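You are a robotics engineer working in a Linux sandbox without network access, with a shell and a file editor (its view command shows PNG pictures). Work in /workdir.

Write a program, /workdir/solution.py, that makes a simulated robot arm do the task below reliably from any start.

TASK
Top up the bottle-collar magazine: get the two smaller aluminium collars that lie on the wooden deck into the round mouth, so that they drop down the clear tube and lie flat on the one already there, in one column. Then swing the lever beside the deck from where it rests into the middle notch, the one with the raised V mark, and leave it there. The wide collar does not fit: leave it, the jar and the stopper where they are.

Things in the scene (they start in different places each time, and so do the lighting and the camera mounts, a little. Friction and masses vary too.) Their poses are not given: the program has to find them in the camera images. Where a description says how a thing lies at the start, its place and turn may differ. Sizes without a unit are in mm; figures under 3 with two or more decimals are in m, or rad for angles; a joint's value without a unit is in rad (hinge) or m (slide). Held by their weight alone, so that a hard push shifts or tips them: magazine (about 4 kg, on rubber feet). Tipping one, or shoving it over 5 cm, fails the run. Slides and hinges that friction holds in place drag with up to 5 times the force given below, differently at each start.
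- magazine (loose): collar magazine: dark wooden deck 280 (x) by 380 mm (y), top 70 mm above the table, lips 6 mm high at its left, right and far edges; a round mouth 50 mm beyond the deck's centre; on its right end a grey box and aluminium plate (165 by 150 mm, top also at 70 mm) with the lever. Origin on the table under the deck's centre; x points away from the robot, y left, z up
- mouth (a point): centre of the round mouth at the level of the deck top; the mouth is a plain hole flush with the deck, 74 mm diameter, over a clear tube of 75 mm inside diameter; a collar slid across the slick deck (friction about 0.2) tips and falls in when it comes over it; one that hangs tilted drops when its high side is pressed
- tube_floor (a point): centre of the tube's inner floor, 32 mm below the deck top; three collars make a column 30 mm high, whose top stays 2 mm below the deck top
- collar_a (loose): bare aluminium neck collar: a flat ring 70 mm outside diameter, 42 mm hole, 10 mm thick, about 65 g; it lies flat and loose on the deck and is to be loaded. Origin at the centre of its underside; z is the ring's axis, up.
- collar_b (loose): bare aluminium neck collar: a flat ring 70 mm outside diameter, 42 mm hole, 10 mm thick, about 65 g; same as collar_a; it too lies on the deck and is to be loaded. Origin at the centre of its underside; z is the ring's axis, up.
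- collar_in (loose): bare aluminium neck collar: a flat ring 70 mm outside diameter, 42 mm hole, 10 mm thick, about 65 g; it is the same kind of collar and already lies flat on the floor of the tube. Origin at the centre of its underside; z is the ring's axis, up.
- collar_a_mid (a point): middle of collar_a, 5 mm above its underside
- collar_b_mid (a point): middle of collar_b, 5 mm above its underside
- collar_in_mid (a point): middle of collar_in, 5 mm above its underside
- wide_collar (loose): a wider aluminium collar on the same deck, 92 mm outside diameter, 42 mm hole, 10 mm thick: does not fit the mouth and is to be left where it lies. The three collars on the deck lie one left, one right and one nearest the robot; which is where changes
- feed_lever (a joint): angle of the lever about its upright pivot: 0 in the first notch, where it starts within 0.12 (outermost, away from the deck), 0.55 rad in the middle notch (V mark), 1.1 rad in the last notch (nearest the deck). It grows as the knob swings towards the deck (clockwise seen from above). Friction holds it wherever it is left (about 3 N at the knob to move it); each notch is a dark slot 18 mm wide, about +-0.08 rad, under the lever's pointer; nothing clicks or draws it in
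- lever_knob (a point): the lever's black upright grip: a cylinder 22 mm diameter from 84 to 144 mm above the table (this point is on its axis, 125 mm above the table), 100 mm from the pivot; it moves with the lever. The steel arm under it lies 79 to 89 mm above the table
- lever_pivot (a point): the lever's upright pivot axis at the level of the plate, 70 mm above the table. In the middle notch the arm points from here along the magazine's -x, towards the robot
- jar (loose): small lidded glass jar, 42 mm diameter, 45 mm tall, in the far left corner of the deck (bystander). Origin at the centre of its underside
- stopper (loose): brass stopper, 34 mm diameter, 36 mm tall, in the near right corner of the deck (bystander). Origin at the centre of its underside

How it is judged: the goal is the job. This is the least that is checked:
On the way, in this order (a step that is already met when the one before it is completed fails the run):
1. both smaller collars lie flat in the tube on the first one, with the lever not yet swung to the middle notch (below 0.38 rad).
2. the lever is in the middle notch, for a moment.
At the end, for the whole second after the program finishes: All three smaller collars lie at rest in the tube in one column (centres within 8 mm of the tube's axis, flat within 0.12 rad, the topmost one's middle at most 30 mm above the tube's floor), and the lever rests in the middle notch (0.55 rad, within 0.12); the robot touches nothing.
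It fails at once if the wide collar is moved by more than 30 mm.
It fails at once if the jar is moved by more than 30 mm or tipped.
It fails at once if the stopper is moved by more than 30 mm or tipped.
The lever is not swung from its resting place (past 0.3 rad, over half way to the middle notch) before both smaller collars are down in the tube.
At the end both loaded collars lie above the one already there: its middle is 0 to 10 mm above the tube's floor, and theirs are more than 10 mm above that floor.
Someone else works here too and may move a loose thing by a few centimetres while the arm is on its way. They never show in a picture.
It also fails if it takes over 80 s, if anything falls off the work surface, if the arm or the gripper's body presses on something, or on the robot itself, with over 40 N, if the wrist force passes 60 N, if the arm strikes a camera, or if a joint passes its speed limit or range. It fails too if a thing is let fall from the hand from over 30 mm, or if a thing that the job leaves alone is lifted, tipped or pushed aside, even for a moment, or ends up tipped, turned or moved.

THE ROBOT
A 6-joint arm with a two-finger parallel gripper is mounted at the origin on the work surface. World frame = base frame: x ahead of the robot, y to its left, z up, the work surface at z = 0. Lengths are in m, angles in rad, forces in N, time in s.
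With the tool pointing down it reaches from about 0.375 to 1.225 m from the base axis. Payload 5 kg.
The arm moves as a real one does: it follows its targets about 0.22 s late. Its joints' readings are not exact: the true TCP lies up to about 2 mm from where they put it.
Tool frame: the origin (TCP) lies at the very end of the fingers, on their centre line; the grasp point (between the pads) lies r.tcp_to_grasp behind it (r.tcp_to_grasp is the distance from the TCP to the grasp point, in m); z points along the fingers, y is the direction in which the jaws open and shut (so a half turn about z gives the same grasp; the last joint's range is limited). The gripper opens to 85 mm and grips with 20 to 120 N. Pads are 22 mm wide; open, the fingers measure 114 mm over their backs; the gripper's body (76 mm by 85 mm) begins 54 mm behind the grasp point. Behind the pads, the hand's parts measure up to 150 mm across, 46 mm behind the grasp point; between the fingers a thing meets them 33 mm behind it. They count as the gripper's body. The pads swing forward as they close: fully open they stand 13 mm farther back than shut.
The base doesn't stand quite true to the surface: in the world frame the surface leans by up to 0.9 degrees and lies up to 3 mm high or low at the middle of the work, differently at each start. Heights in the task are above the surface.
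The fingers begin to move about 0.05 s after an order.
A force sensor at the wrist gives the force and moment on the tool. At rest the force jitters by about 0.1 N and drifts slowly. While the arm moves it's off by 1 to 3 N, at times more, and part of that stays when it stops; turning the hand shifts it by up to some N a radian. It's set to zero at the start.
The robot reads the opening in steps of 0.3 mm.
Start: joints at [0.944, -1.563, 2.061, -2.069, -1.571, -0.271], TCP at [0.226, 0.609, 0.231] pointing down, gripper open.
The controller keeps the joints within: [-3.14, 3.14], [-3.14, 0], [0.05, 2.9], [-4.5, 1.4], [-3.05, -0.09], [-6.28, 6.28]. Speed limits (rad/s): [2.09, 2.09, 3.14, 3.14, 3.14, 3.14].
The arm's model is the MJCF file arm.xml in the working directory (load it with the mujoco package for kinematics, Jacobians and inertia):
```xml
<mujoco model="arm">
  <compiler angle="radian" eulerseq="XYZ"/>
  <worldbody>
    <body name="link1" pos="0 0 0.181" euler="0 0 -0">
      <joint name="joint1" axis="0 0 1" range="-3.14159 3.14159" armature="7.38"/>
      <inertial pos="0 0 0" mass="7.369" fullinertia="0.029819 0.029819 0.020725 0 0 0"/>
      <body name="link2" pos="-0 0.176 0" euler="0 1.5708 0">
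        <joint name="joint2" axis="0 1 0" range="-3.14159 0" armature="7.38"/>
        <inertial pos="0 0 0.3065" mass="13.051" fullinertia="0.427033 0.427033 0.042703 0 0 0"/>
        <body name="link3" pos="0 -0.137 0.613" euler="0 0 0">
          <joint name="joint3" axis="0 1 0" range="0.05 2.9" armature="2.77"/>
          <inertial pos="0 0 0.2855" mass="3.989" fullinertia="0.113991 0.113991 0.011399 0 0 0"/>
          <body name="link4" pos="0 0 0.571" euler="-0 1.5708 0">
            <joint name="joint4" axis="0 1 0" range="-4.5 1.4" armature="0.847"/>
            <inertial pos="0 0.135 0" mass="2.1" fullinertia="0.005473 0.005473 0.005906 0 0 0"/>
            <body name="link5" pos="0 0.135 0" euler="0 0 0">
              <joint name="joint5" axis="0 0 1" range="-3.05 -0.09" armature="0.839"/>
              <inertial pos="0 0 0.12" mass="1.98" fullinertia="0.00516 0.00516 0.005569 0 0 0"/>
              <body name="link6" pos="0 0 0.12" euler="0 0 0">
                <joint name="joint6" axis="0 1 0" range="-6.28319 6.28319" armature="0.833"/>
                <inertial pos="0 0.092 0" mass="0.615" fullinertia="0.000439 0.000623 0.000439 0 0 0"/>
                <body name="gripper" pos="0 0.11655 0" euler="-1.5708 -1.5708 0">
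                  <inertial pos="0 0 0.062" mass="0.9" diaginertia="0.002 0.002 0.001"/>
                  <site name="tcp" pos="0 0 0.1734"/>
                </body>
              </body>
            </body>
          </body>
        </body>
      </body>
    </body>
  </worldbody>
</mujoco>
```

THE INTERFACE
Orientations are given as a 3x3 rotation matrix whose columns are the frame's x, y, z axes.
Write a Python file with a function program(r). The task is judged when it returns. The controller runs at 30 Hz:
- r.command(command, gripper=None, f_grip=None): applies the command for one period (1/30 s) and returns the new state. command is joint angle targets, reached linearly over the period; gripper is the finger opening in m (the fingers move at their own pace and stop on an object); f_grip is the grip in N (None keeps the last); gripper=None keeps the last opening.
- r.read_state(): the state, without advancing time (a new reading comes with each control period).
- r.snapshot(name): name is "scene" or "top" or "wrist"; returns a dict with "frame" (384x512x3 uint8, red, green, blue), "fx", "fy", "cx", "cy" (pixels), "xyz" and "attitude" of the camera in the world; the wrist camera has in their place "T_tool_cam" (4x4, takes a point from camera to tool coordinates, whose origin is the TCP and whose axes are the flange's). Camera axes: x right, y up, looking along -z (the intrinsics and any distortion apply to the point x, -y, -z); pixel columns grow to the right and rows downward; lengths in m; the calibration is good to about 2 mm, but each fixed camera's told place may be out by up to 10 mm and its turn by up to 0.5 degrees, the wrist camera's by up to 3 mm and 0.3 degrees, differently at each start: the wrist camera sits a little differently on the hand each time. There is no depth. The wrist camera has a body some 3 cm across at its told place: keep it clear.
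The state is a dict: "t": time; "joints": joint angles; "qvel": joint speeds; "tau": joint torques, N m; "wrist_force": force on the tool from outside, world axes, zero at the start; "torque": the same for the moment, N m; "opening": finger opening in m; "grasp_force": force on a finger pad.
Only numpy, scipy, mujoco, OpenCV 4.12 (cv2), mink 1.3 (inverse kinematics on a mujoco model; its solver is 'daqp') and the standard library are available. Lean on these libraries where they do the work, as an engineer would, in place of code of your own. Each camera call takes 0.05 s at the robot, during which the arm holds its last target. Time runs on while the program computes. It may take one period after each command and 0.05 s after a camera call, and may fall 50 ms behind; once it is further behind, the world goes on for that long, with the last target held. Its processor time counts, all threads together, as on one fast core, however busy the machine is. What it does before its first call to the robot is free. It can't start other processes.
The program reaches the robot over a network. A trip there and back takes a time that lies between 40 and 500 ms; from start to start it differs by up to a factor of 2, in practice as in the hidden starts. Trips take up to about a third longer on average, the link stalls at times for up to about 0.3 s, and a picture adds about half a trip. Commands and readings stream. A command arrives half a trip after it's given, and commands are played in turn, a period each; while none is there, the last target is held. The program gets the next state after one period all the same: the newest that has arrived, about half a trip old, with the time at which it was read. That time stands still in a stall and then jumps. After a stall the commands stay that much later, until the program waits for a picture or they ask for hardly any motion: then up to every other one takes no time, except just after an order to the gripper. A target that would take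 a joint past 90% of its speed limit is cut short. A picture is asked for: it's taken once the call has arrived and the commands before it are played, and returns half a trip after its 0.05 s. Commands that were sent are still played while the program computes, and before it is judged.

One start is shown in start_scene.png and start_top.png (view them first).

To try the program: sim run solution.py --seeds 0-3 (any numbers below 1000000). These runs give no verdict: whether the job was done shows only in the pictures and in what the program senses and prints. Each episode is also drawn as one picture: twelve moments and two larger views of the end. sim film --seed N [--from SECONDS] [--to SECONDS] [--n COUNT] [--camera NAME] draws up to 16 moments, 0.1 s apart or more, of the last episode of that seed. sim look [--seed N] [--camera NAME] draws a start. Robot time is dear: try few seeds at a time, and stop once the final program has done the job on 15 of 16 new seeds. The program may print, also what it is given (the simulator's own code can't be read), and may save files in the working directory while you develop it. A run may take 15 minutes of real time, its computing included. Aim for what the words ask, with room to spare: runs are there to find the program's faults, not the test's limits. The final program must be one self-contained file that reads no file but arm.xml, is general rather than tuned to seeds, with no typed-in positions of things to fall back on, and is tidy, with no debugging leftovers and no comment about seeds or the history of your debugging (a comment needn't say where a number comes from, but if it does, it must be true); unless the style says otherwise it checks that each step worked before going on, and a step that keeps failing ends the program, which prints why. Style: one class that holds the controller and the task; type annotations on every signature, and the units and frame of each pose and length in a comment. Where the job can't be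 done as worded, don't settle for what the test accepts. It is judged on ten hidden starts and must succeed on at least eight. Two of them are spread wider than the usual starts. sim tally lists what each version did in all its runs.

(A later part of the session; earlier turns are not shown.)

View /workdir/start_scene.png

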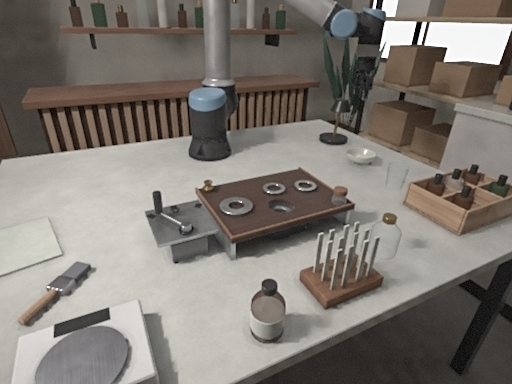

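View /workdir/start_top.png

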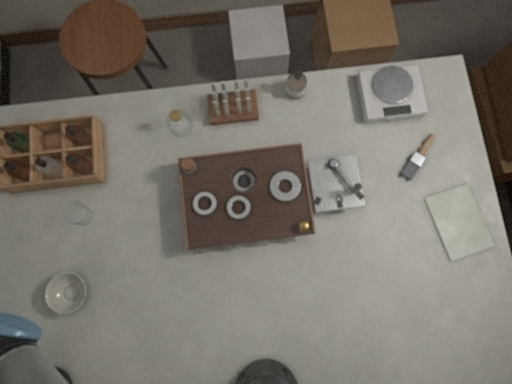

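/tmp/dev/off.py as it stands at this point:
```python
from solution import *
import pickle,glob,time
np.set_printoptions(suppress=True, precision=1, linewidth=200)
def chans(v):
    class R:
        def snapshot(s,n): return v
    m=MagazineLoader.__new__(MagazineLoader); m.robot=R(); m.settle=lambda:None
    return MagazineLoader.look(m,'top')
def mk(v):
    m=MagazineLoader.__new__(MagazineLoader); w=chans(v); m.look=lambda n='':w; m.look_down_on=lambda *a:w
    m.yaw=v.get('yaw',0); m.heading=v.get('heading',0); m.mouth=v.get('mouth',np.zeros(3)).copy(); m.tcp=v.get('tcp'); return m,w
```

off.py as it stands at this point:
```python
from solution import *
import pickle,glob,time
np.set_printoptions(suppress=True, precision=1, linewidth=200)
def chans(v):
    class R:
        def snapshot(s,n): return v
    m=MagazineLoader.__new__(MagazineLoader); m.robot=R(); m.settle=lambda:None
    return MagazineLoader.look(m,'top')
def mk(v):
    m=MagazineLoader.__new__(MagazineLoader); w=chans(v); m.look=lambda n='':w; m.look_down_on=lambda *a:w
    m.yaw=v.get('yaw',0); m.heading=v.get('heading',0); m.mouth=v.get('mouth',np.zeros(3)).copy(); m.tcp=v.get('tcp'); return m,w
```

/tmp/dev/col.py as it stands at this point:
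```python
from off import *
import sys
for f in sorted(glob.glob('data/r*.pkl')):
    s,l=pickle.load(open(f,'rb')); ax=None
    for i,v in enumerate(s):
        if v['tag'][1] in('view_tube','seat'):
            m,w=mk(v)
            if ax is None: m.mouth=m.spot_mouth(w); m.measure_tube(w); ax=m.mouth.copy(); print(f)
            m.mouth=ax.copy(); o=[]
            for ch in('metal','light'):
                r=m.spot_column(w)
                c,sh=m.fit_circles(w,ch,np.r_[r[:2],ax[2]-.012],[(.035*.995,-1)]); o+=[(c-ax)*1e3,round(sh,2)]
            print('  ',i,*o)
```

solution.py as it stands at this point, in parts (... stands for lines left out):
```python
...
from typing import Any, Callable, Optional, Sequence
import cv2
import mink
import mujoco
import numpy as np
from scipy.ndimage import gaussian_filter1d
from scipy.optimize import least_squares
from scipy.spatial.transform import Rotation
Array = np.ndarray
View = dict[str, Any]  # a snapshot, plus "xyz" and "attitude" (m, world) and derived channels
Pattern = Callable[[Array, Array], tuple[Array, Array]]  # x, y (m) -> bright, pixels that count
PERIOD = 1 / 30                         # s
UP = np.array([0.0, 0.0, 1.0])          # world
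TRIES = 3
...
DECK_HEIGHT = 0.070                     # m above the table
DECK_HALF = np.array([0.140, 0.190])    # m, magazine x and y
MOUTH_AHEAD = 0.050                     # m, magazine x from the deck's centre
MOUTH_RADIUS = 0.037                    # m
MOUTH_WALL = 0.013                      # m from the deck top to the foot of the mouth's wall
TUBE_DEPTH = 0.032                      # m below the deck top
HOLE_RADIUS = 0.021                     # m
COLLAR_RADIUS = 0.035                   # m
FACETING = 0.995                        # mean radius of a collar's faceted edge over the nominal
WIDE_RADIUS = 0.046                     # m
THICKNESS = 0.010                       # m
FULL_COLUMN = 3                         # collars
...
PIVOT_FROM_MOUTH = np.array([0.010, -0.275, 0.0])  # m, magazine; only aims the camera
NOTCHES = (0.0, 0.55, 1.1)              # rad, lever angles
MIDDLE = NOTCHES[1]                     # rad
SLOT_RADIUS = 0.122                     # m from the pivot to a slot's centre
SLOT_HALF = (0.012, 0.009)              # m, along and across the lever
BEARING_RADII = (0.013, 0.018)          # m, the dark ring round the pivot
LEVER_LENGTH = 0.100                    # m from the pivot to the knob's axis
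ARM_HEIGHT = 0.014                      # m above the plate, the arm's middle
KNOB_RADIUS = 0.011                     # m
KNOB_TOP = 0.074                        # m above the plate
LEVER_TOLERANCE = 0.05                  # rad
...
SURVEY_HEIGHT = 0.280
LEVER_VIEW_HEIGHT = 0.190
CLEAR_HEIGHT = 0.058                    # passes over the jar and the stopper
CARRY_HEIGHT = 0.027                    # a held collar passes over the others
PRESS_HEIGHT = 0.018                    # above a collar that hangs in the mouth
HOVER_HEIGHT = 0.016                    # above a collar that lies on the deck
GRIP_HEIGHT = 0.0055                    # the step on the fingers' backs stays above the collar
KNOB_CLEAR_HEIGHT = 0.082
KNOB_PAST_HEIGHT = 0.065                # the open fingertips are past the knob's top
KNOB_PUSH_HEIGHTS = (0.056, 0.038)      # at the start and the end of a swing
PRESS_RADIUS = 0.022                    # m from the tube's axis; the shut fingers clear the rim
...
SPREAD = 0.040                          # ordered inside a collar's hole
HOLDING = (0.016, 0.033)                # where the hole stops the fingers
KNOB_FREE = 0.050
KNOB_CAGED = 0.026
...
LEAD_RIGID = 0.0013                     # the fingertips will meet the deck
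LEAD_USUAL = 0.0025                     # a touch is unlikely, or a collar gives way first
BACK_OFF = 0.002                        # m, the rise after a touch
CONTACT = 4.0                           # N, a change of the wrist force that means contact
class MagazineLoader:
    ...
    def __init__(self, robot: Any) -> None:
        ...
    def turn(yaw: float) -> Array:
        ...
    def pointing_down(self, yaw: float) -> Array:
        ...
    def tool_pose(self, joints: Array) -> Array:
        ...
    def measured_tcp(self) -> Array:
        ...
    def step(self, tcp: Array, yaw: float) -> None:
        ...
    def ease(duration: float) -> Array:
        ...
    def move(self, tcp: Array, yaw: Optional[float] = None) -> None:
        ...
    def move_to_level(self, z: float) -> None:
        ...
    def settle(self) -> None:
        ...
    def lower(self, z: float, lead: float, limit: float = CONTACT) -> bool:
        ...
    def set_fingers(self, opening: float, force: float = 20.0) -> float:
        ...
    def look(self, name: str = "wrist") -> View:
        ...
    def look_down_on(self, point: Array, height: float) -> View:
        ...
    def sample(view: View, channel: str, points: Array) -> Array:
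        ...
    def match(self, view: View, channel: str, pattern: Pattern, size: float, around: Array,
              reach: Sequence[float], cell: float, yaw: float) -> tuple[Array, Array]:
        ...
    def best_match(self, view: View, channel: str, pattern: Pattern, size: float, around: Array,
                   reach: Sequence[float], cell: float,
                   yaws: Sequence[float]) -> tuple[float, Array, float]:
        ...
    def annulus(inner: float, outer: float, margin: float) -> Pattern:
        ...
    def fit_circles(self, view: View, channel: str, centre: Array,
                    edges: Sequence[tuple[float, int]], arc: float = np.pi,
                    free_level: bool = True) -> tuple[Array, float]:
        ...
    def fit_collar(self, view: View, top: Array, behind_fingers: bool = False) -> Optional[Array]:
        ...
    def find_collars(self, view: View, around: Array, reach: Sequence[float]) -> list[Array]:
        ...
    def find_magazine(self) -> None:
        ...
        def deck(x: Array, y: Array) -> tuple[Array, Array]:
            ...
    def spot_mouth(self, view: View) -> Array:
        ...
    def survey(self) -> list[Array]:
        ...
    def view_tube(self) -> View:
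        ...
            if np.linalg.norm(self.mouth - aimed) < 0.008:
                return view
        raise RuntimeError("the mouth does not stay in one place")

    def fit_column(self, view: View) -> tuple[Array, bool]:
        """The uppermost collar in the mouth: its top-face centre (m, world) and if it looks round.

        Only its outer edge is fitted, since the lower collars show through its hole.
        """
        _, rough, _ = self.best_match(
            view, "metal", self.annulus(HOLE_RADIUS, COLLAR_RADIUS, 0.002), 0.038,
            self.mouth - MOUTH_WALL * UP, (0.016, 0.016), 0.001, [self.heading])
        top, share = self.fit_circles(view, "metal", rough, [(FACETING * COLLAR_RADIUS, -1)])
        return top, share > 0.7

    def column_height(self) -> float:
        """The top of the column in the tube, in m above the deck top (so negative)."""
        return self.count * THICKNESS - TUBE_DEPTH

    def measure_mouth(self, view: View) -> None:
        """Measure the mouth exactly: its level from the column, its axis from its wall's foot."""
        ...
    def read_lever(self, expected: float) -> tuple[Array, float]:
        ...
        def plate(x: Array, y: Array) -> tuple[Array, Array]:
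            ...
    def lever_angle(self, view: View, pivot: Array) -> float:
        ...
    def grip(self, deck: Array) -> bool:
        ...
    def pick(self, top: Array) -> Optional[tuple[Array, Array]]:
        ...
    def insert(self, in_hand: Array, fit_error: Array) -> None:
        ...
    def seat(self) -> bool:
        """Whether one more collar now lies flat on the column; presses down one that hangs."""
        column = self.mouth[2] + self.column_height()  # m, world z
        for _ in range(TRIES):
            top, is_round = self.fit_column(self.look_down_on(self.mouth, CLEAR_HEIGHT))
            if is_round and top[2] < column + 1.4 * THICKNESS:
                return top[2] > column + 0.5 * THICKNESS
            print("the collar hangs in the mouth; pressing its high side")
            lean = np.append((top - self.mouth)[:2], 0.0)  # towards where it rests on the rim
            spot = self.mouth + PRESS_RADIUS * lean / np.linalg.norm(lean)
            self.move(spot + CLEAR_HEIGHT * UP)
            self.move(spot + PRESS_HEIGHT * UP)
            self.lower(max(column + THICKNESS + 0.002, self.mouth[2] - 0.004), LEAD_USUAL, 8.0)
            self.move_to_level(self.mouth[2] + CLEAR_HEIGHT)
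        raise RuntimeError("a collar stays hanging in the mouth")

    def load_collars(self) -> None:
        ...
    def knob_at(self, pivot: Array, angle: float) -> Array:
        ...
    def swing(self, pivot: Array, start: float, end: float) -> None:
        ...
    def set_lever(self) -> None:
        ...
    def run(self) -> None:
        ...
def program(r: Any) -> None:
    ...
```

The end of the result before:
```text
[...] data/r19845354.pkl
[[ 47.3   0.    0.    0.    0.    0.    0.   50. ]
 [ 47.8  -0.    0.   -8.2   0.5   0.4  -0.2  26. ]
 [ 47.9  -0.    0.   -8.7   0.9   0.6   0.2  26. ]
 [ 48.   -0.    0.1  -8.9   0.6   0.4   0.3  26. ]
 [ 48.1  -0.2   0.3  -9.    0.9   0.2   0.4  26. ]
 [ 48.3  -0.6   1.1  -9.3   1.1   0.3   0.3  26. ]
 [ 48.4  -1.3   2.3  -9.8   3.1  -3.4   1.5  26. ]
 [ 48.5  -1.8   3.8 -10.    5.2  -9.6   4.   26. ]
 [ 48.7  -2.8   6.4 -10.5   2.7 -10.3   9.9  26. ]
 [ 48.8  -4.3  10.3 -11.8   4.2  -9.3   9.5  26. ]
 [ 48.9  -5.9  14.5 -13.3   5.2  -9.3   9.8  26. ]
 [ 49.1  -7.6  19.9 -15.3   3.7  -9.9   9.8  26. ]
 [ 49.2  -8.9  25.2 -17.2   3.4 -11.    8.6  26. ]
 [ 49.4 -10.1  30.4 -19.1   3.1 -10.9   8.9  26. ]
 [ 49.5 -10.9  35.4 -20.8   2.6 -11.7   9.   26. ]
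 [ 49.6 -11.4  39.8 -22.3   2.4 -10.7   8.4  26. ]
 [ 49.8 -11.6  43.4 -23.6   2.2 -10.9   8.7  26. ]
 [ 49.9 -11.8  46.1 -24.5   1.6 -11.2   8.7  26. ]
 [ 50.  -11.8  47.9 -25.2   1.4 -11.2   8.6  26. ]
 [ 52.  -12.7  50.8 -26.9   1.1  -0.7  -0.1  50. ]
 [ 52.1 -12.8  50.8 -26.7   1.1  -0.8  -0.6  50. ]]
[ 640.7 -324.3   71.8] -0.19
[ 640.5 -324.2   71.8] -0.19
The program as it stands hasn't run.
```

```bash
cd /workdir; mv x.py dev.py off.py f.py ov.py /tmp/dev/; mv data /tmp/dev/data2; sim run solution.py --seeds 300-307 | grep -v -E 'drawn|printed'; sim tally | tail -1
```

```text
seed 300: ran (58.23 s, 1.19 s of it while the program computed)
  peaks (forces smoothed over 0.04 s; joint_speed as a share of its limit): {'wrist_N': 17.44, 'joint_speed': 0.44}
    2 collars lie flat in the tube
    3 collars lie flat in the tube
    the lever rests at 0.51 rad
seed 301: ran (53.98 s, 0.98 s of it while the program computed)
  peaks (forces smoothed over 0.04 s; joint_speed as a share of its limit): {'wrist_N': 16.69, 'joint_speed': 0.37}
    2 collars lie flat in the tube
    3 collars lie flat in the tube
    the lever rests at 0.54 rad
seed 302: ran (56.58 s, 0.98 s of it while the program computed)
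  peaks (forces smoothed over 0.04 s; joint_speed as a share of its limit): {'wrist_N': 21.43, 'joint_speed': 0.4}
    2 collars lie flat in the tube
    3 collars lie flat in the tube
    the lever rests at 0.53 rad
seed 303: ran (56.26 s, 1.03 s of it while the program computed)
  peaks (forces smoothed over 0.04 s; joint_speed as a share of its limit): {'wrist_N': 16.91, 'joint_speed': 0.48}
    2 collars lie flat in the tube
    3 collars lie flat in the tube
    the lever rests at 0.52 rad
seed 304: ran (55.63 s, 1.17 s of it while the program computed)
  peaks (forces smoothed over 0.04 s; joint_speed as a share of its limit): {'wrist_N': 15.54, 'joint_speed': 0.37}
    2 collars lie flat in the tube
    3 collars lie flat in the tube
    the lever rests at 0.56 rad
seed 305: ran (57.75 s, 0.9 s of it while the program computed)
  peaks (forces smoothed over 0.04 s; joint_speed as a share of its limit): {'wrist_N': 24.45, 'joint_speed': 0.39}
    2 collars lie flat in the tube
    3 collars lie flat in the tube
    the lever rests at 0.55 rad
seed 306: ran (57.73 s, 0.97 s of it while the program computed)
  peaks (forces smoothed over 0.04 s; joint_speed as a share of its limit): {'wrist_N': 16.24, 'joint_speed': 0.37}
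    2 collars lie flat in the tube
    3 collars lie flat in the tube
    the lever rests at 0.53 rad
seed 307: ran (55.7 s, 0.98 s of it while the program computed)
  peaks (forces smoothed over 0.04 s; joint_speed as a share of its limit): {'wrist_N': 20.17, 'joint_speed': 0.39}
    2 collars lie flat in the tube
    3 collars lie flat in the tube
    the lever rests at 0.52 rad
8 run
version 16, solution.py as it stands: 8 runs, on seeds 300-307; peak wrist force 24 N, highest fall 1 mm, largest shift of a thing to be left alone 0 mm
```

```bash
cd /workdir; sim run solution.py --seeds 308-315 | grep -v -E 'drawn|printed'; sim tally | tail -1; python -c "
import cv2,numpy as np,glob
im=[cv2.resize(cv2.imread(glob.glob(f'pics/film_*_{s}.png')[0])[675:,:1050],None,fx=.57,fy=.57,interpolation=cv2.INTER_AREA) for s in range(300,316)]
im+=[im[0]*0]*2
cv2.imwrite('/tmp/m.png',np.vstack([np.hstack(im[i:i+3]) for i in range(0,18,3)]))"; awk 'length>100' solution.py; ls
```

View /tmp/m.png

```text
seed 308: ran (57.41 s, 1.23 s of it while the program computed)
  peaks (forces smoothed over 0.04 s; joint_speed as a share of its limit): {'wrist_N': 16.83, 'joint_speed': 0.38}
    2 collars lie flat in the tube
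    3 collars lie flat in the tube
    the lever rests at 0.57 rad
seed 309: ran (56.65 s, 0.97 s of it while the program computed)
  peaks (forces smoothed over 0.04 s; joint_speed as a share of its limit): {'wrist_N': 22.31, 'joint_speed': 0.39}
    2 collars lie flat in the tube
    3 collars lie flat in the tube
    the lever rests at 0.54 rad
seed 310: ran (54.84 s, 1.1 s of it while the program computed)
  peaks (forces smoothed over 0.04 s; joint_speed as a share of its limit): {'wrist_N': 21.09, 'joint_speed': 0.37}
    2 collars lie flat in the tube
    3 collars lie flat in the tube
    the lever rests at 0.55 rad
seed 311: ran (53.28 s, 1.1 s of it while the program computed)
  peaks (forces smoothed over 0.04 s; joint_speed as a share of its limit): {'wrist_N': 15.17, 'joint_speed': 0.37}
    2 collars lie flat in the tube
    3 collars lie flat in the tube
    the lever rests at 0.55 rad
seed 312: ran (57.75 s, 0.89 s of it while the program computed)
  peaks (forces smoothed over 0.04 s; joint_speed as a share of its limit): {'wrist_N': 19.37, 'joint_speed': 0.34}
    2 collars lie flat in the tube
    3 collars lie flat in the tube
    the lever rests at 0.52 rad
seed 313: ran (56.29 s, 1.06 s of it while the program computed)
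  peaks (forces smoothed over 0.04 s; joint_speed as a share of its limit): {'wrist_N': 19.51, 'joint_speed': 0.41}
    2 collars lie flat in the tube
    3 collars lie flat in the tube
    the lever rests at 0.54 rad
seed 314: ran (17.42 s, 0.17 s of it while the program computed)
  peaks (forces smoothed over 0.04 s; joint_speed as a share of its limit): {'wrist_N': 14.88, 'joint_speed': 0.4}
    giving up: the column in the tube is not as expected
seed 315: ran (54.83 s, 1.0 s of it while the program computed)
  peaks (forces smoothed over 0.04 s; joint_speed as a share of its limit): {'wrist_N': 14.64, 'joint_speed': 0.38}
    2 collars lie flat in the tube
    3 collars lie flat in the tube
    the lever rests at 0.54 rad
8 run
version 16, solution.py as it stands: 16 runs, on seeds 300-315; peak wrist force 24 N, highest fall 1 mm, largest shift of a thing to be left alone 0 mm
arm.xml
pics
solution.py
start_scene.png
start_top.png
```

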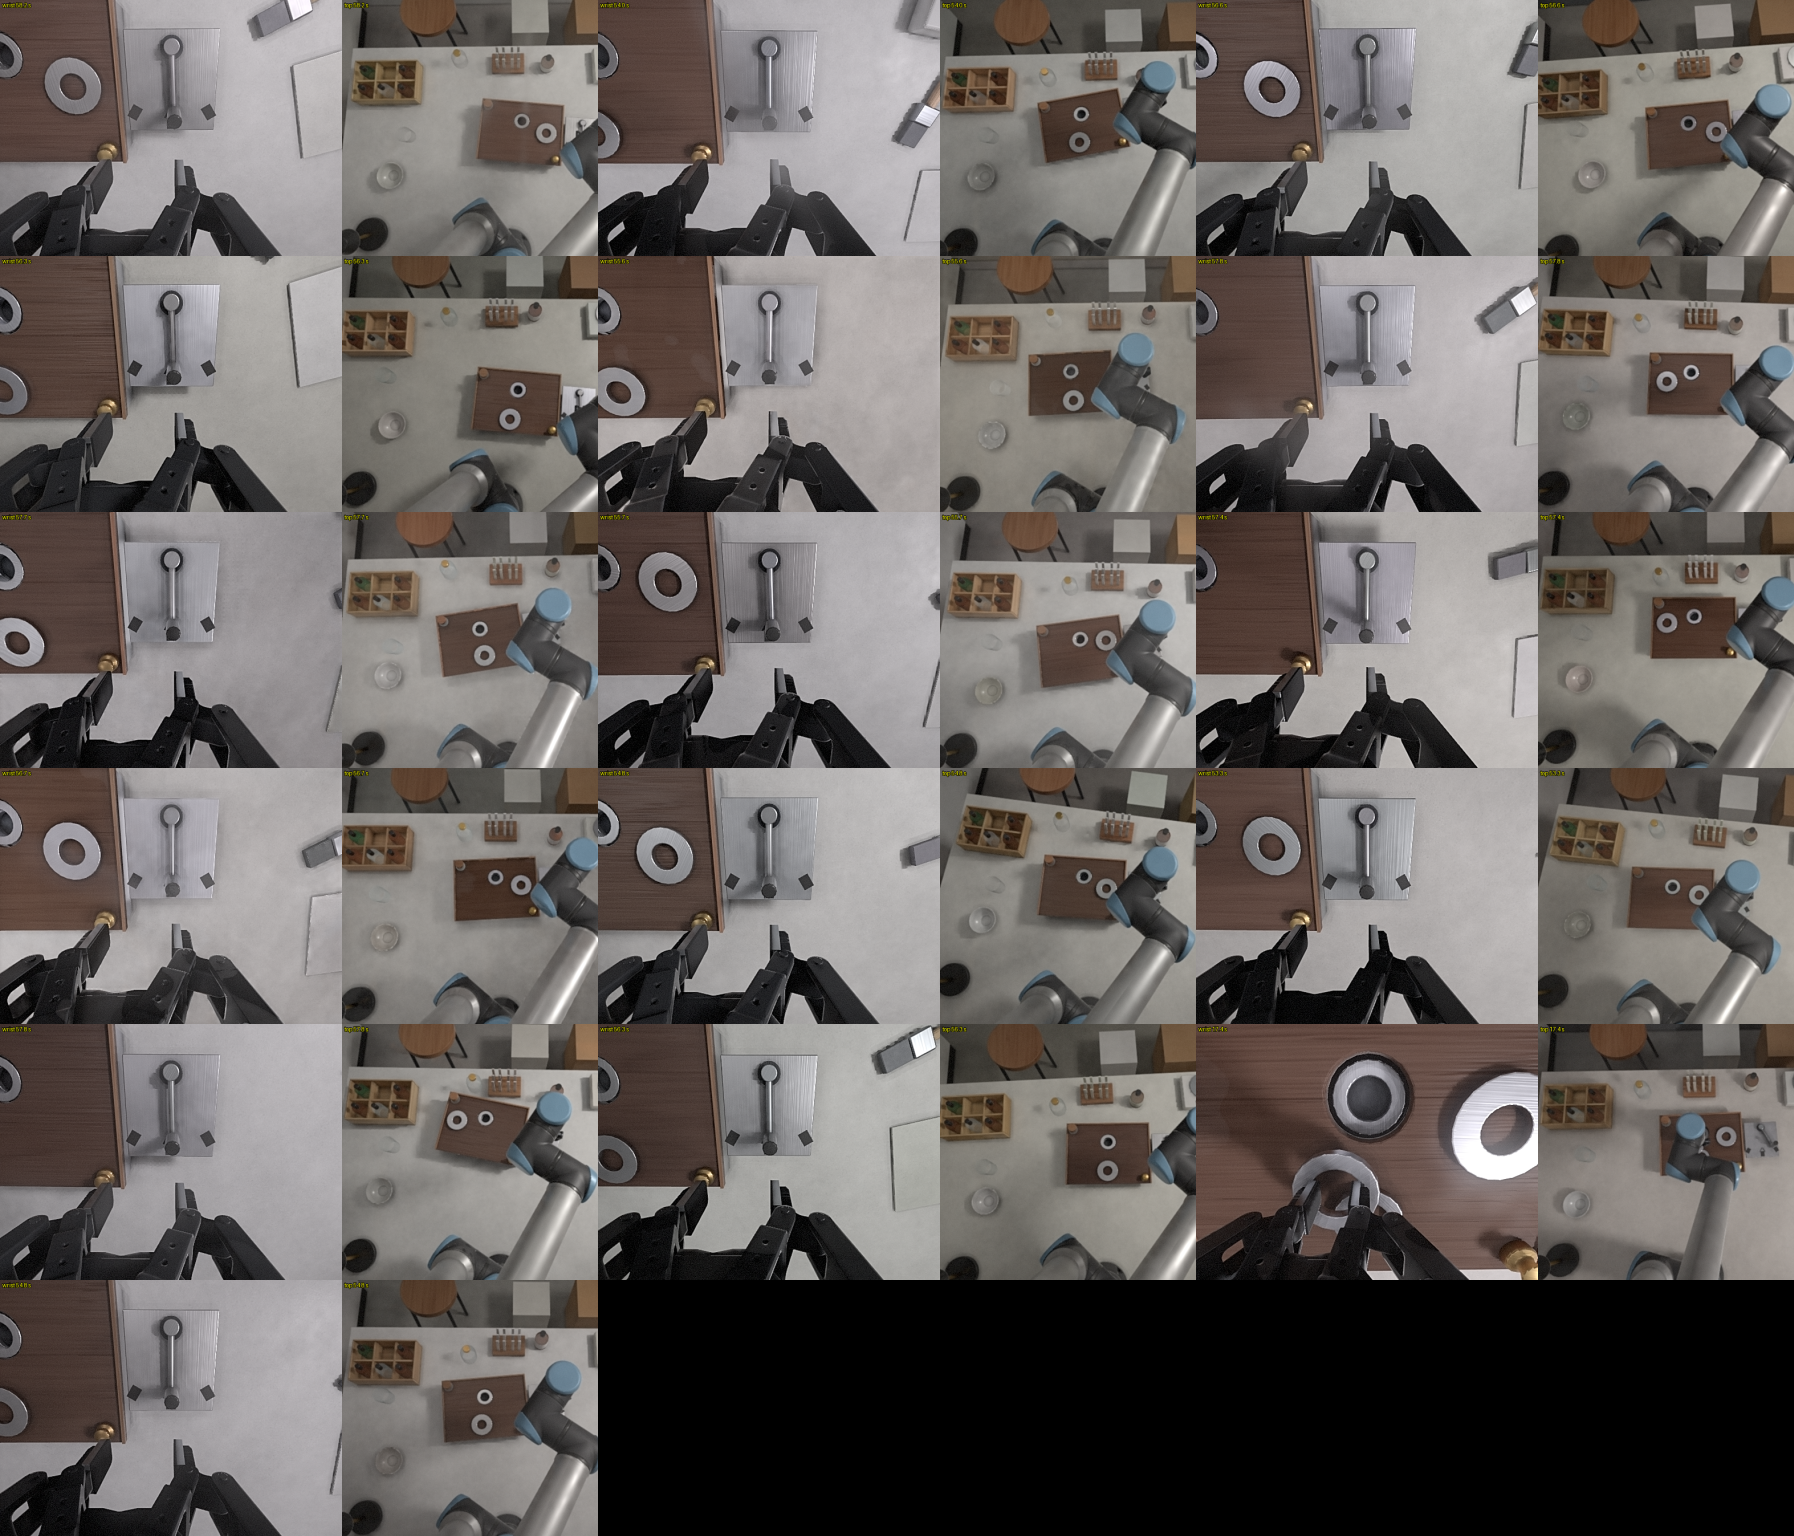

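```bash
cd /workdir; cp /tmp/dev/{dev,off}.py .; mkdir -p data; cat solution.py dev.py > x.py; sim run x.py --seeds 314; python -c "
from off import *
s,l=pickle.load(open(glob.glob('data/r*.pkl')[0],'rb')); cv2.imwrite('/tmp/m.png',np.hstack([cv2.resize(s[i]['frame'][0:180,168:348,::-1],None,fx=4,fy=4,interpolation=cv2.INTER_CUBIC) for i in (2,4)]))"
```

View /tmp/m.png

```text
seed 314: ran (17.42 s, 0.17 s of it while the program computed)
  peaks (forces smoothed over 0.04 s; joint_speed as a share of its limit): {'wrist_N': 14.88, 'joint_speed': 0.4}
  printed:
    [4.1] fit 1 metal [520.2  -5.4  77.8] 0.96
    [4.1] fit 1 metal [572.9  81.   80.6] 0.97
    [6.1] fit 2 metal [571.8  80.9  81.3] 1.0
    [8.0] fit 3 metal [571.6  80.4  81.3] 1.0
    [13.2] lower False 64.3 72.1 [3.6 0.8 8.4]
    [14.3] grip 26.0
    [15.9] fit 4 metal [631.8  -5.5  59. ] 0.73
    [15.9] column [ -2.1  -2.6 -12.3] True
    giving up: the column in the tube is not as expected
    data/r20196203.pkl
seed 314 drawn, picture: /workdir/pics/film_64_314.png
1 run
```

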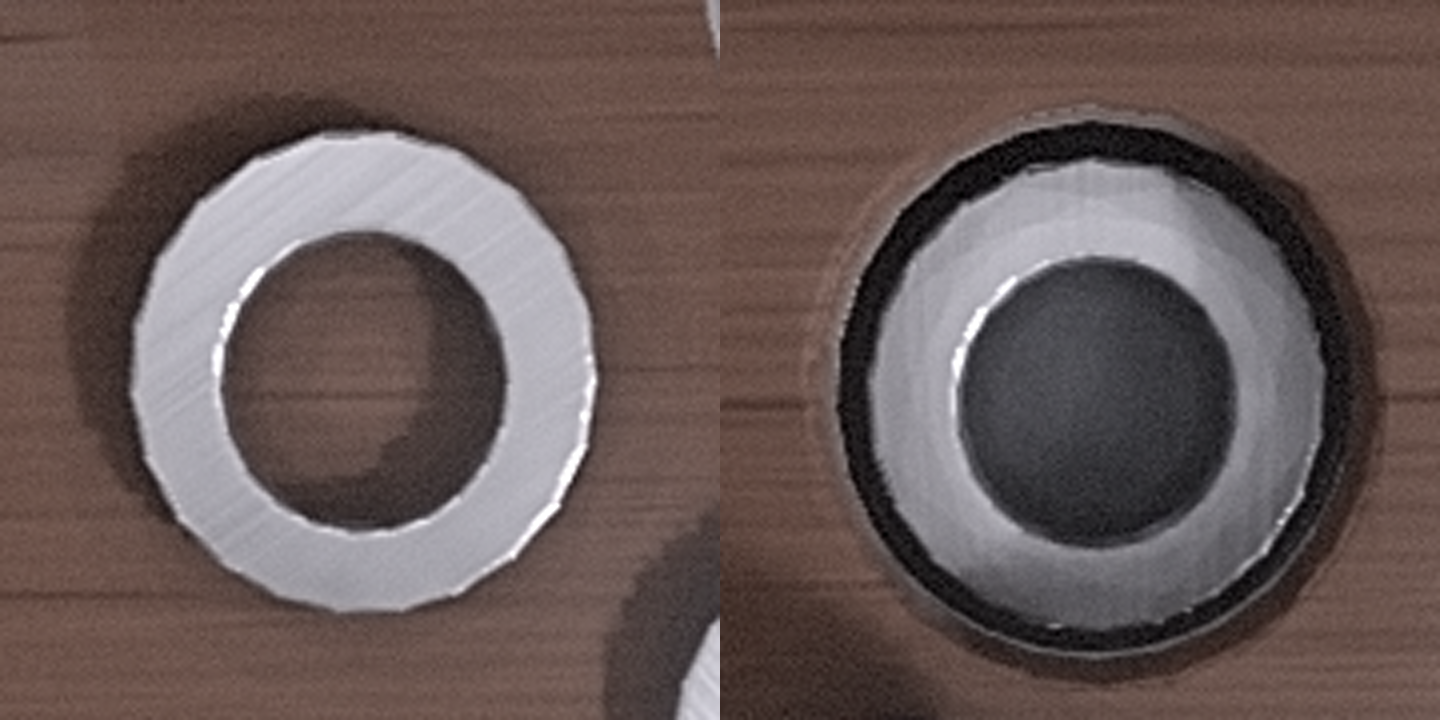

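```bash
cd /workdir; cp solution.py /tmp/dev/solution_v16.py; python - <<'E'
s=open('solution.py').read()
i=s.index("        Only its outer edge is fitted"); j=s.index("    def column_height")
s=s[:i]+'''        Only its outer edge is fitted, since the lower collars show through its hole. The tube's
        wall has edges too, so the fit starts from each possible height and the best one is kept.
        """
        fits = []
        for count in range(1, FULL_COLUMN + 1):
            _, rough, _ = self.best_match(
                view, "metal", self.annulus(HOLE_RADIUS, COLLAR_RADIUS, 0.002), 0.038,
                self.mouth + (count * THICKNESS - TUBE_DEPTH) * UP, (0.016, 0.016), 0.001,
                [self.heading])
            fits += [self.fit_circles(view, channel, rough, [(FACETING * COLLAR_RADIUS, -1)])
                     for channel in ("metal", "light")]
        top, share = max(fits, key=lambda fit: fit[1])
        return top, share > 0.75

'''+s[j:]
open('solution.py','w').write(s)
E
cat > col.py <<'E'
from off import *
for f in sorted(glob.glob('/tmp/dev/data*/r*.pkl')+glob.glob('data/r*.pkl'),key=lambda f:f[-12:]):
    s,l=pickle.load(open(f,'rb')); ax=None; o=[]
    for i,v in enumerate(s):
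        if v['tag'][1] in('view_tube','seat'):
            m,w=mk(v); sh=[]; fc=m.fit_circles
            def g(*a,**k):
                r=fc(*a,**k); sh.append(r[1]); return r
            if ax is None: m.count=1; m.mouth=m.spot_mouth(w); m.measure_mouth(w); ax=m.mouth.copy()
            m.fit_circles=g; m.mouth=ax.copy(); t=time.process_time(); c,ok=m.fit_column(w); t=time.process_time()-t; d=(c-ax)*1e3
            o.append(f"{d[2]:5.1f}/{max(sh):.2f}"+('' if ok and max(sh)>.86 else f"<{d[0]:.0f},{d[1]:.0f}>"))
    if o: print(f[-12:-4],*o)
print(t)
E
python col.py
```

```text
17666166 -22.0/1.00 -11.2/0.99 -11.0/1.00  -1.8/1.00
17787518 -22.0/1.00 -12.2/0.97 -12.7/0.96  -3.5/1.00
17792356 -22.0/1.00 -11.4/1.00 -11.5/1.00  -1.2/1.00
17932958 -22.0/0.97 -12.0/1.00 -11.8/1.00  -2.8/0.99
17934646 -22.0/1.00   1.0/0.67<1,1> -19.7/0.64<6,0>
18080444 -22.0/1.00   0.6/0.73<2,-0> -12.1/0.93 -12.6/0.96  -3.9/0.94
18090295 -22.0/1.00 -14.7/0.67<8,4> -12.4/0.89 -12.2/0.98   0.9/0.90  -2.4/0.93
18343906 -22.0/1.00 -11.3/1.00 -11.4/1.00  -3.8/0.99
18345427 -22.0/1.00 -11.2/1.00 -11.0/1.00  -3.6/1.00
18347722 -22.0/1.00 -11.8/1.00 -11.7/1.00  -2.1/1.00
18349091 -22.0/1.00 -11.4/1.00 -11.5/1.00  -3.8/1.00
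18689306 -21.9/1.00 -10.6/0.99 -11.1/1.00  -2.5/1.00
18704157 -22.0/1.00 -23.5/0.68<10,-1> -11.3/0.87 -11.0/0.83<1,-1>  -2.4/1.00
18798428 -22.0/1.00 -11.3/1.00 -12.1/1.00  -3.5/1.00
18817252 -22.0/1.00 -10.8/1.00 -10.6/1.00  -1.5/1.00
19066070 -22.0/0.99 -11.6/0.99 -11.8/1.00  -2.1/1.00
19066297 -22.0/1.00 -11.7/1.00 -11.5/1.00  -3.7/1.00
19066403 -22.0/1.00 -11.1/1.00 -11.3/1.00  -3.1/1.00
19075547 -22.0/0.99 -11.1/0.99 -11.7/0.99  -2.5/1.00
19549611 -22.0/1.00 -11.3/1.00 -11.2/1.00  -3.1/1.00
19746786 -22.0/1.00 -11.7/1.00 -11.7/1.00  -3.3/0.99
19845354 -22.0/1.00 -11.7/1.00 -11.7/1.00  -3.3/0.99
20196203 -22.0/0.99
0.14970054400000166
```

```bash
cd /workdir; python - <<'E'
s=open('solution.py').read()
def rep(a,b):
    global s
    assert a in s,a; s=s.replace(a,b,1)
rep("return top, share > 0.75","return top, share > 0.7")
rep('''            if is_round and top[2] < column + 1.4 * THICKNESS:
''','''            lean = np.append((top - self.mouth)[:2], 0.0)  # m, world; towards a high side
            if is_round and np.linalg.norm(lean) < 0.0035 and top[2] < column + 1.3 * THICKNESS:
''')
rep('''            lean = np.append((top - self.mouth)[:2], 0.0)  # towards where it rests on the rim
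''','')
open('solution.py','w').write(s)
E
sed -i "s|o.append(f.*|o.append(f'{d[2]:5.1f}/{max(sh):.2f}/{np.hypot(*d[:2]):.1f}')|" col.py; python col.py | grep -E '17934646|18080444|18090295|18704157|17932958|17787518|17792356'; awk 'length>100' solution.py; mv col.py dev.py off.py x.py /tmp/dev/; mv data /tmp/dev/data3; sim run solution.py --seeds 314,400-407 | grep -v -E 'drawn|printed'
```

```text
17787518 -22.0/1.00/0.8 -12.2/0.97/1.9 -12.7/0.96/1.8  -3.5/1.00/1.2
17792356 -22.0/1.00/1.0 -11.4/1.00/1.4 -11.5/1.00/1.7  -1.2/1.00/1.4
17932958 -22.0/0.97/0.3 -12.0/1.00/1.7 -11.8/1.00/1.7  -2.8/0.99/1.5
17934646 -22.0/1.00/0.8   1.0/0.67/1.9 -19.7/0.64/6.3
18080444 -22.0/1.00/0.8   0.6/0.73/1.7 -12.1/0.93/1.6 -12.6/0.96/1.4  -3.9/0.94/0.5
18090295 -22.0/1.00/1.1 -14.7/0.67/8.8 -12.4/0.89/1.7 -12.2/0.98/1.6   0.9/0.90/6.8  -2.4/0.93/2.2
18704157 -22.0/1.00/1.0 -23.5/0.68/10.1 -11.3/0.87/1.7 -11.0/0.83/1.6  -2.4/1.00/0.6
seed 314: ran (55.8 s, 1.33 s of it while the program computed)
  peaks (forces smoothed over 0.04 s; joint_speed as a share of its limit): {'wrist_N': 15.71, 'joint_speed': 0.4}
    2 collars lie flat in the tube
    3 collars lie flat in the tube
    the lever rests at 0.55 rad
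seed 400: ran (55.31 s, 1.48 s of it while the program computed)
  peaks (forces smoothed over 0.04 s; joint_speed as a share of its limit): {'wrist_N': 20.75, 'joint_speed': 0.36}
    2 collars lie flat in the tube
    3 collars lie flat in the tube
    the lever rests at 0.53 rad
seed 401: ran (58.56 s, 1.27 s of it while the program computed)
  peaks (forces smoothed over 0.04 s; joint_speed as a share of its limit): {'wrist_N': 17.3, 'joint_speed': 0.38}
    2 collars lie flat in the tube
    3 collars lie flat in the tube
    the lever rests at 0.55 rad
seed 402: ran (54.93 s, 1.32 s of it while the program computed)
  peaks (forces smoothed over 0.04 s; joint_speed as a share of its limit): {'wrist_N': 16.37, 'joint_speed': 0.39}
    2 collars lie flat in the tube
    3 collars lie flat in the tube
    the lever rests at 0.54 rad
seed 403: ran (59.0 s, 1.52 s of it while the program computed)
  peaks (forces smoothed over 0.04 s; joint_speed as a share of its limit): {'wrist_N': 17.11, 'joint_speed': 0.36}
    2 collars lie flat in the tube
    3 collars lie flat in the tube
    the lever rests at 0.52 rad
seed 404: ran (55.05 s, 1.48 s of it while the program computed)
  peaks (forces smoothed over 0.04 s; joint_speed as a share of its limit): {'wrist_N': 37.05, 'joint_speed': 0.41}
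    2 collars lie flat in the tube
    3 collars lie flat in the tube
    the lever rests at 0.51 rad
seed 405: ran (57.7 s, 1.39 s of it while the program computed)
  peaks (forces smoothed over 0.04 s; joint_speed as a share of its limit): {'wrist_N': 19.24, 'joint_speed': 0.46}
    2 collars lie flat in the tube
    3 collars lie flat in the tube
    the lever rests at 0.53 rad
seed 406: ran (54.63 s, 1.38 s of it while the program computed)
  peaks (forces smoothed over 0.04 s; joint_speed as a share of its limit): {'wrist_N': 17.54, 'joint_speed': 0.39}
    2 collars lie flat in the tube
    3 collars lie flat in the tube
    the lever rests at 0.52 rad
seed 407: ran (56.18 s, 1.23 s of it while the program computed)
  peaks (forces smoothed over 0.04 s; joint_speed as a share of its limit): {'wrist_N': 20.99, 'joint_speed': 0.41}
    2 collars lie flat in the tube
    3 collars lie flat in the tube
    the lever rests at 0.53 rad
9 run
```

```bash
cd /workdir; sim tally | tail -2; ls pics | grep -E '_4[01][0-9]\.png' | tr '\n' ' '; ls
```

```text
version 16, solution.py: 16 runs, on seeds 300-315; peak wrist force 24 N, highest fall 1 mm, largest shift of a thing to be left alone 0 mm
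version 17, solution.py as it stands: 9 runs, on seeds 314,400-407; peak wrist force 37 N, highest fall 1 mm, largest shift of a thing to be left alone 0 mm
film_73_400.png film_73_401.png film_73_402.png film_73_403.png film_73_404.png film_73_405.png film_73_406.png film_73_407.png arm.xml
pics
solution.py
start_scene.png
start_top.png
```

```bash
cd /workdir; sim run solution.py --seeds 408-415 | grep -v -E 'drawn|printed'; sim tally | tail -1; python -c "
import cv2,numpy as np,glob
im=[cv2.resize(cv2.imread(glob.glob(f'pics/film_*_{s}.png')[0])[675:,:1050],None,fx=.57,fy=.57,interpolation=cv2.INTER_AREA) for s in range(400,416)]
im+=[im[0]*0]*2
cv2.imwrite('/tmp/m.png',np.vstack([np.hstack(im[i:i+3]) for i in range(0,18,3)]))"; sed -n '/def fit_column/,/def column_height/p;/def seat/,/def load_collars/p' solution.py
```

View /tmp/m.png

```text
seed 408: ran (58.38 s, 1.45 s of it while the program computed)
  peaks (forces smoothed over 0.04 s; joint_speed as a share of its limit): {'wrist_N': 17.88, 'joint_speed': 0.37}
    2 collars lie flat in the tube
    3 collars lie flat in the tube
    the lever rests at 0.55 rad
seed 409: ran (57.38 s, 1.38 s of it while the program computed)
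  peaks (forces smoothed over 0.04 s; joint_speed as a share of its limit): {'wrist_N': 18.98, 'joint_speed': 0.43}
    2 collars lie flat in the tube
    3 collars lie flat in the tube
    the lever rests at 0.52 rad
seed 410: ran (55.47 s, 1.39 s of it while the program computed)
  peaks (forces smoothed over 0.04 s; joint_speed as a share of its limit): {'wrist_N': 16.38, 'joint_speed': 0.39}
    2 collars lie flat in the tube
    3 collars lie flat in the tube
    the lever rests at 0.52 rad
seed 411: ran (55.94 s, 1.27 s of it while the program computed)
  peaks (forces smoothed over 0.04 s; joint_speed as a share of its limit): {'wrist_N': 19.52, 'joint_speed': 0.38}
    2 collars lie flat in the tube
    3 collars lie flat in the tube
    the lever rests at 0.53 rad
seed 412: ran (58.1 s, 1.13 s of it while the program computed)
  peaks (forces smoothed over 0.04 s; joint_speed as a share of its limit): {'wrist_N': 15.68, 'joint_speed': 0.36}
    2 collars lie flat in the tube
    3 collars lie flat in the tube
    the lever rests at 0.56 rad
seed 413: ran (54.31 s, 1.23 s of it while the program computed)
  peaks (forces smoothed over 0.04 s; joint_speed as a share of its limit): {'wrist_N': 25.27, 'joint_speed': 0.4}
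    2 collars lie flat in the tube
    3 collars lie flat in the tube
    the lever rests at 0.54 rad
seed 414: ran (58.7 s, 1.23 s of it while the program computed)
  peaks (forces smoothed over 0.04 s; joint_speed as a share of its limit): {'wrist_N': 18.53, 'joint_speed': 0.35}
    2 collars lie flat in the tube
    3 collars lie flat in the tube
    the lever rests at 0.56 rad
seed 415: ran (55.28 s, 1.16 s of it while the program computed)
  peaks (forces smoothed over 0.04 s; joint_speed as a share of its limit): {'wrist_N': 16.28, 'joint_speed': 0.42}
    2 collars lie flat in the tube
    3 collars lie flat in the tube
    the lever rests at 0.55 rad
8 run
version 17, solution.py as it stands: 17 runs, on seeds 314,400-415; peak wrist force 37 N, highest fall 1 mm, largest shift of a thing to be left alone 0 mm
    def fit_column(self, view: View) -> tuple[Array, bool]:
        """The uppermost collar in the mouth: its top-face centre (m, world) and if it looks round.

        Only its outer edge is fitted, since the lower collars show through its hole. The tube's
        wall has edges too, so the fit starts from each possible height and the best one is kept.
        """
        fits = []
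        for count in range(1, FULL_COLUMN + 1):
            _, rough, _ = self.best_match(
                view, "metal", self.annulus(HOLE_RADIUS, COLLAR_RADIUS, 0.002), 0.038,
                self.mouth + (count * THICKNESS - TUBE_DEPTH) * UP, (0.016, 0.016), 0.001,
                [self.heading])
            fits += [self.fit_circles(view, channel, rough, [(FACETING * COLLAR_RADIUS, -1)])
                     for channel in ("metal", "light")]
        top, share = max(fits, key=lambda fit: fit[1])
        return top, share > 0.7

    def column_height(self) -> float:
    def seat(self) -> bool:
        """Whether one more collar now lies flat on the column; presses down one that hangs."""
        column = self.mouth[2] + self.column_height()  # m, world z
        for _ in range(TRIES):
            top, is_round = self.fit_column(self.look_down_on(self.mouth, CLEAR_HEIGHT))
            lean = np.append((top - self.mouth)[:2], 0.0)  # m, world; towards a high side
            if is_round and np.linalg.norm(lean) < 0.0035 and top[2] < column + 1.3 * THICKNESS:
                return top[2] > column + 0.5 * THICKNESS
            print("the collar hangs in the mouth; pressing its high side")
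            spot = self.mouth + PRESS_RADIUS * lean / np.linalg.norm(lean)
            self.move(spot + CLEAR_HEIGHT * UP)
            self.move(spot + PRESS_HEIGHT * UP)
            self.lower(max(column + THICKNESS + 0.002, self.mouth[2] - 0.004), LEAD_USUAL, 8.0)
            self.move_to_level(self.mouth[2] + CLEAR_HEIGHT)
        raise RuntimeError("a collar stays hanging in the mouth")

    def load_collars(self) -> None:
```

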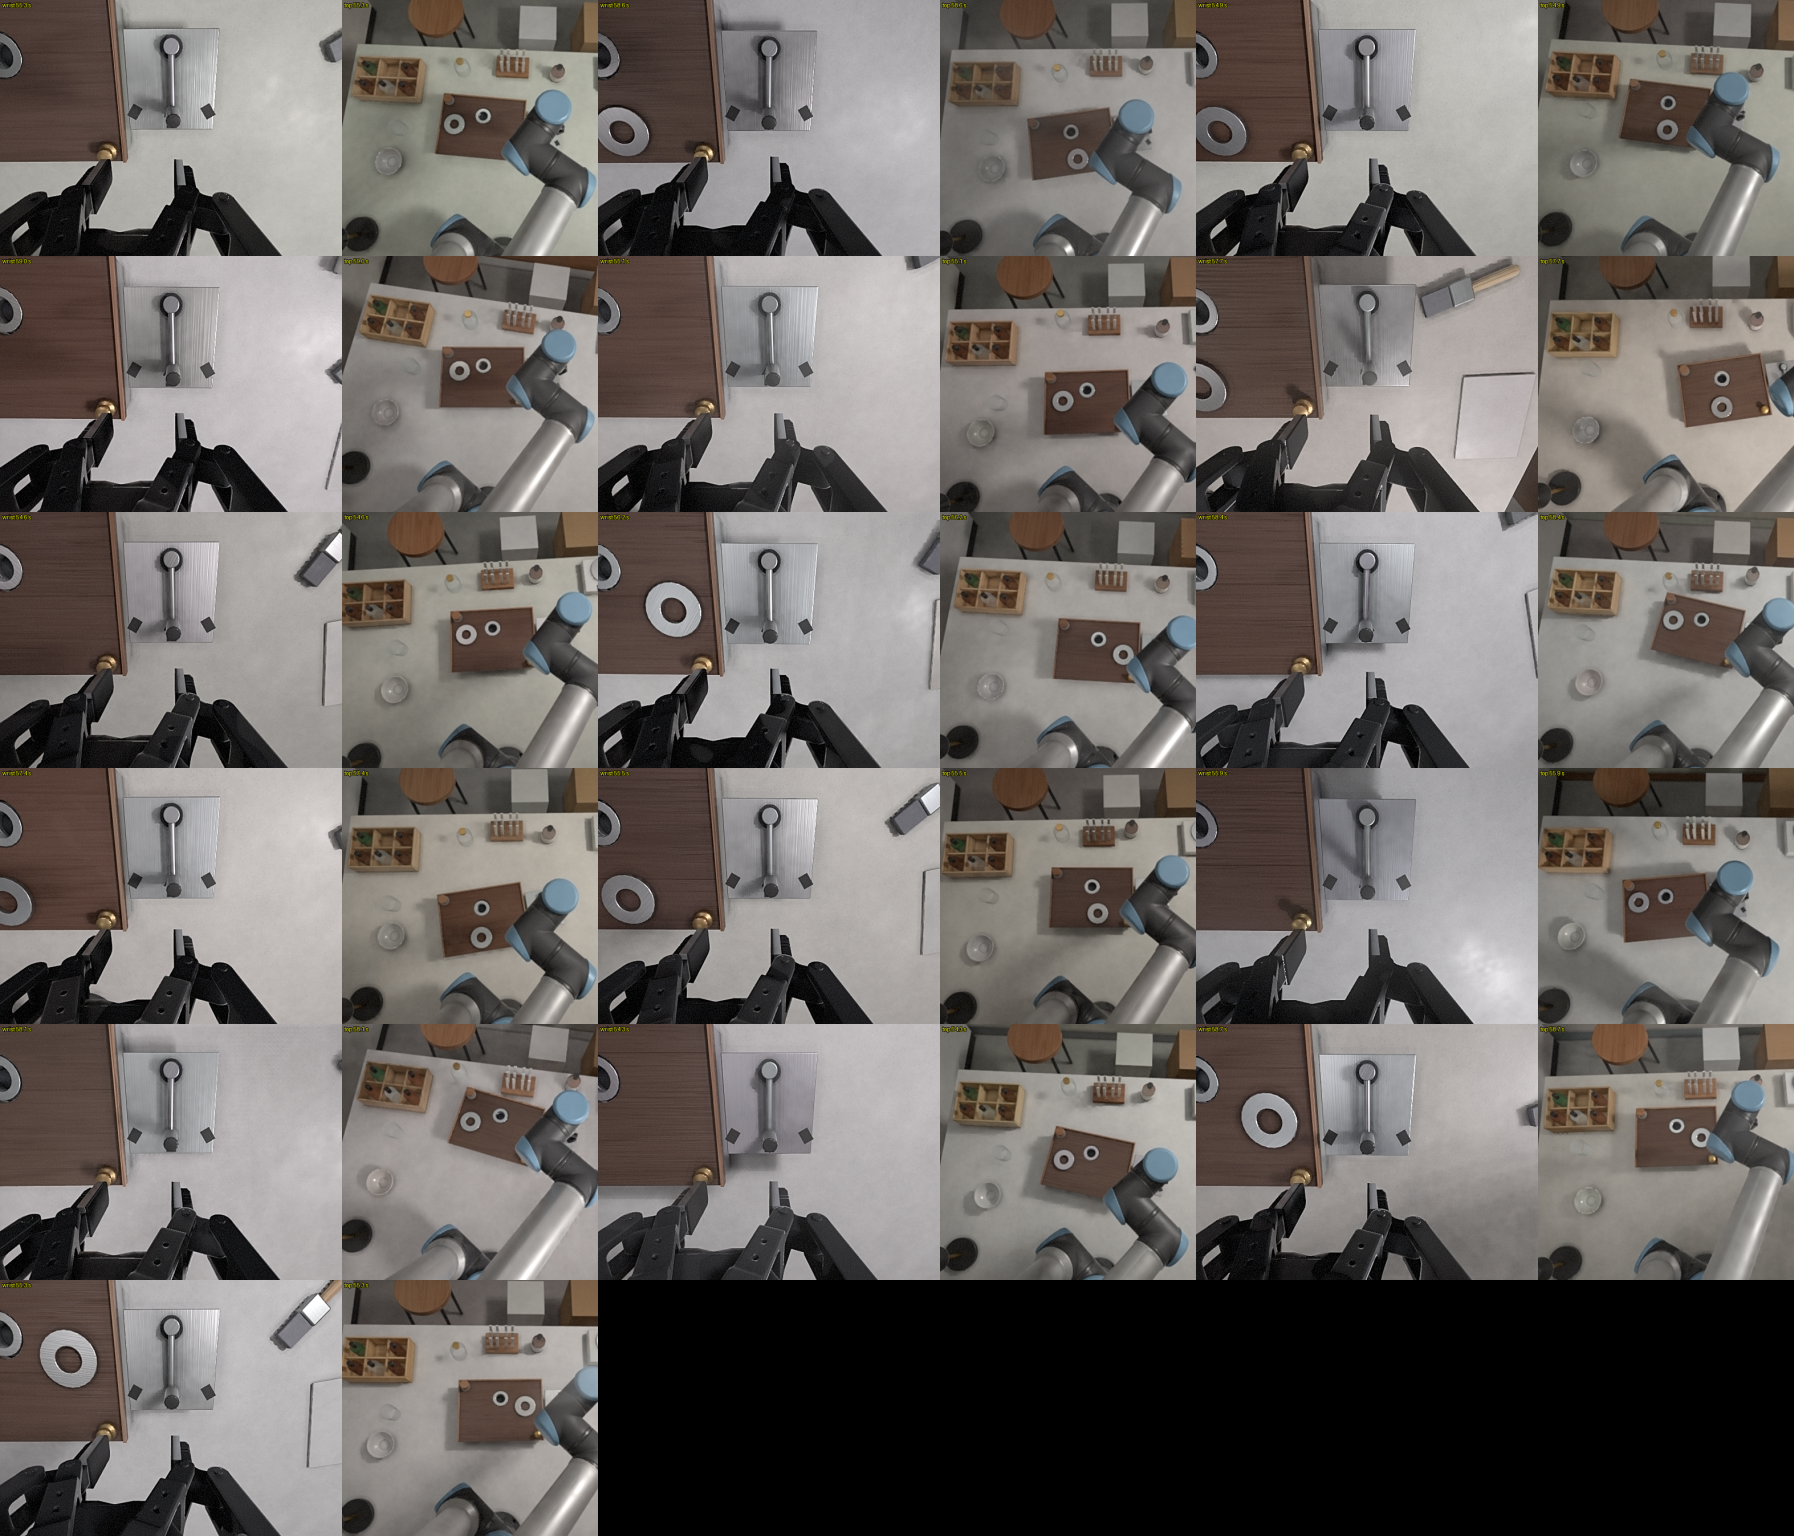

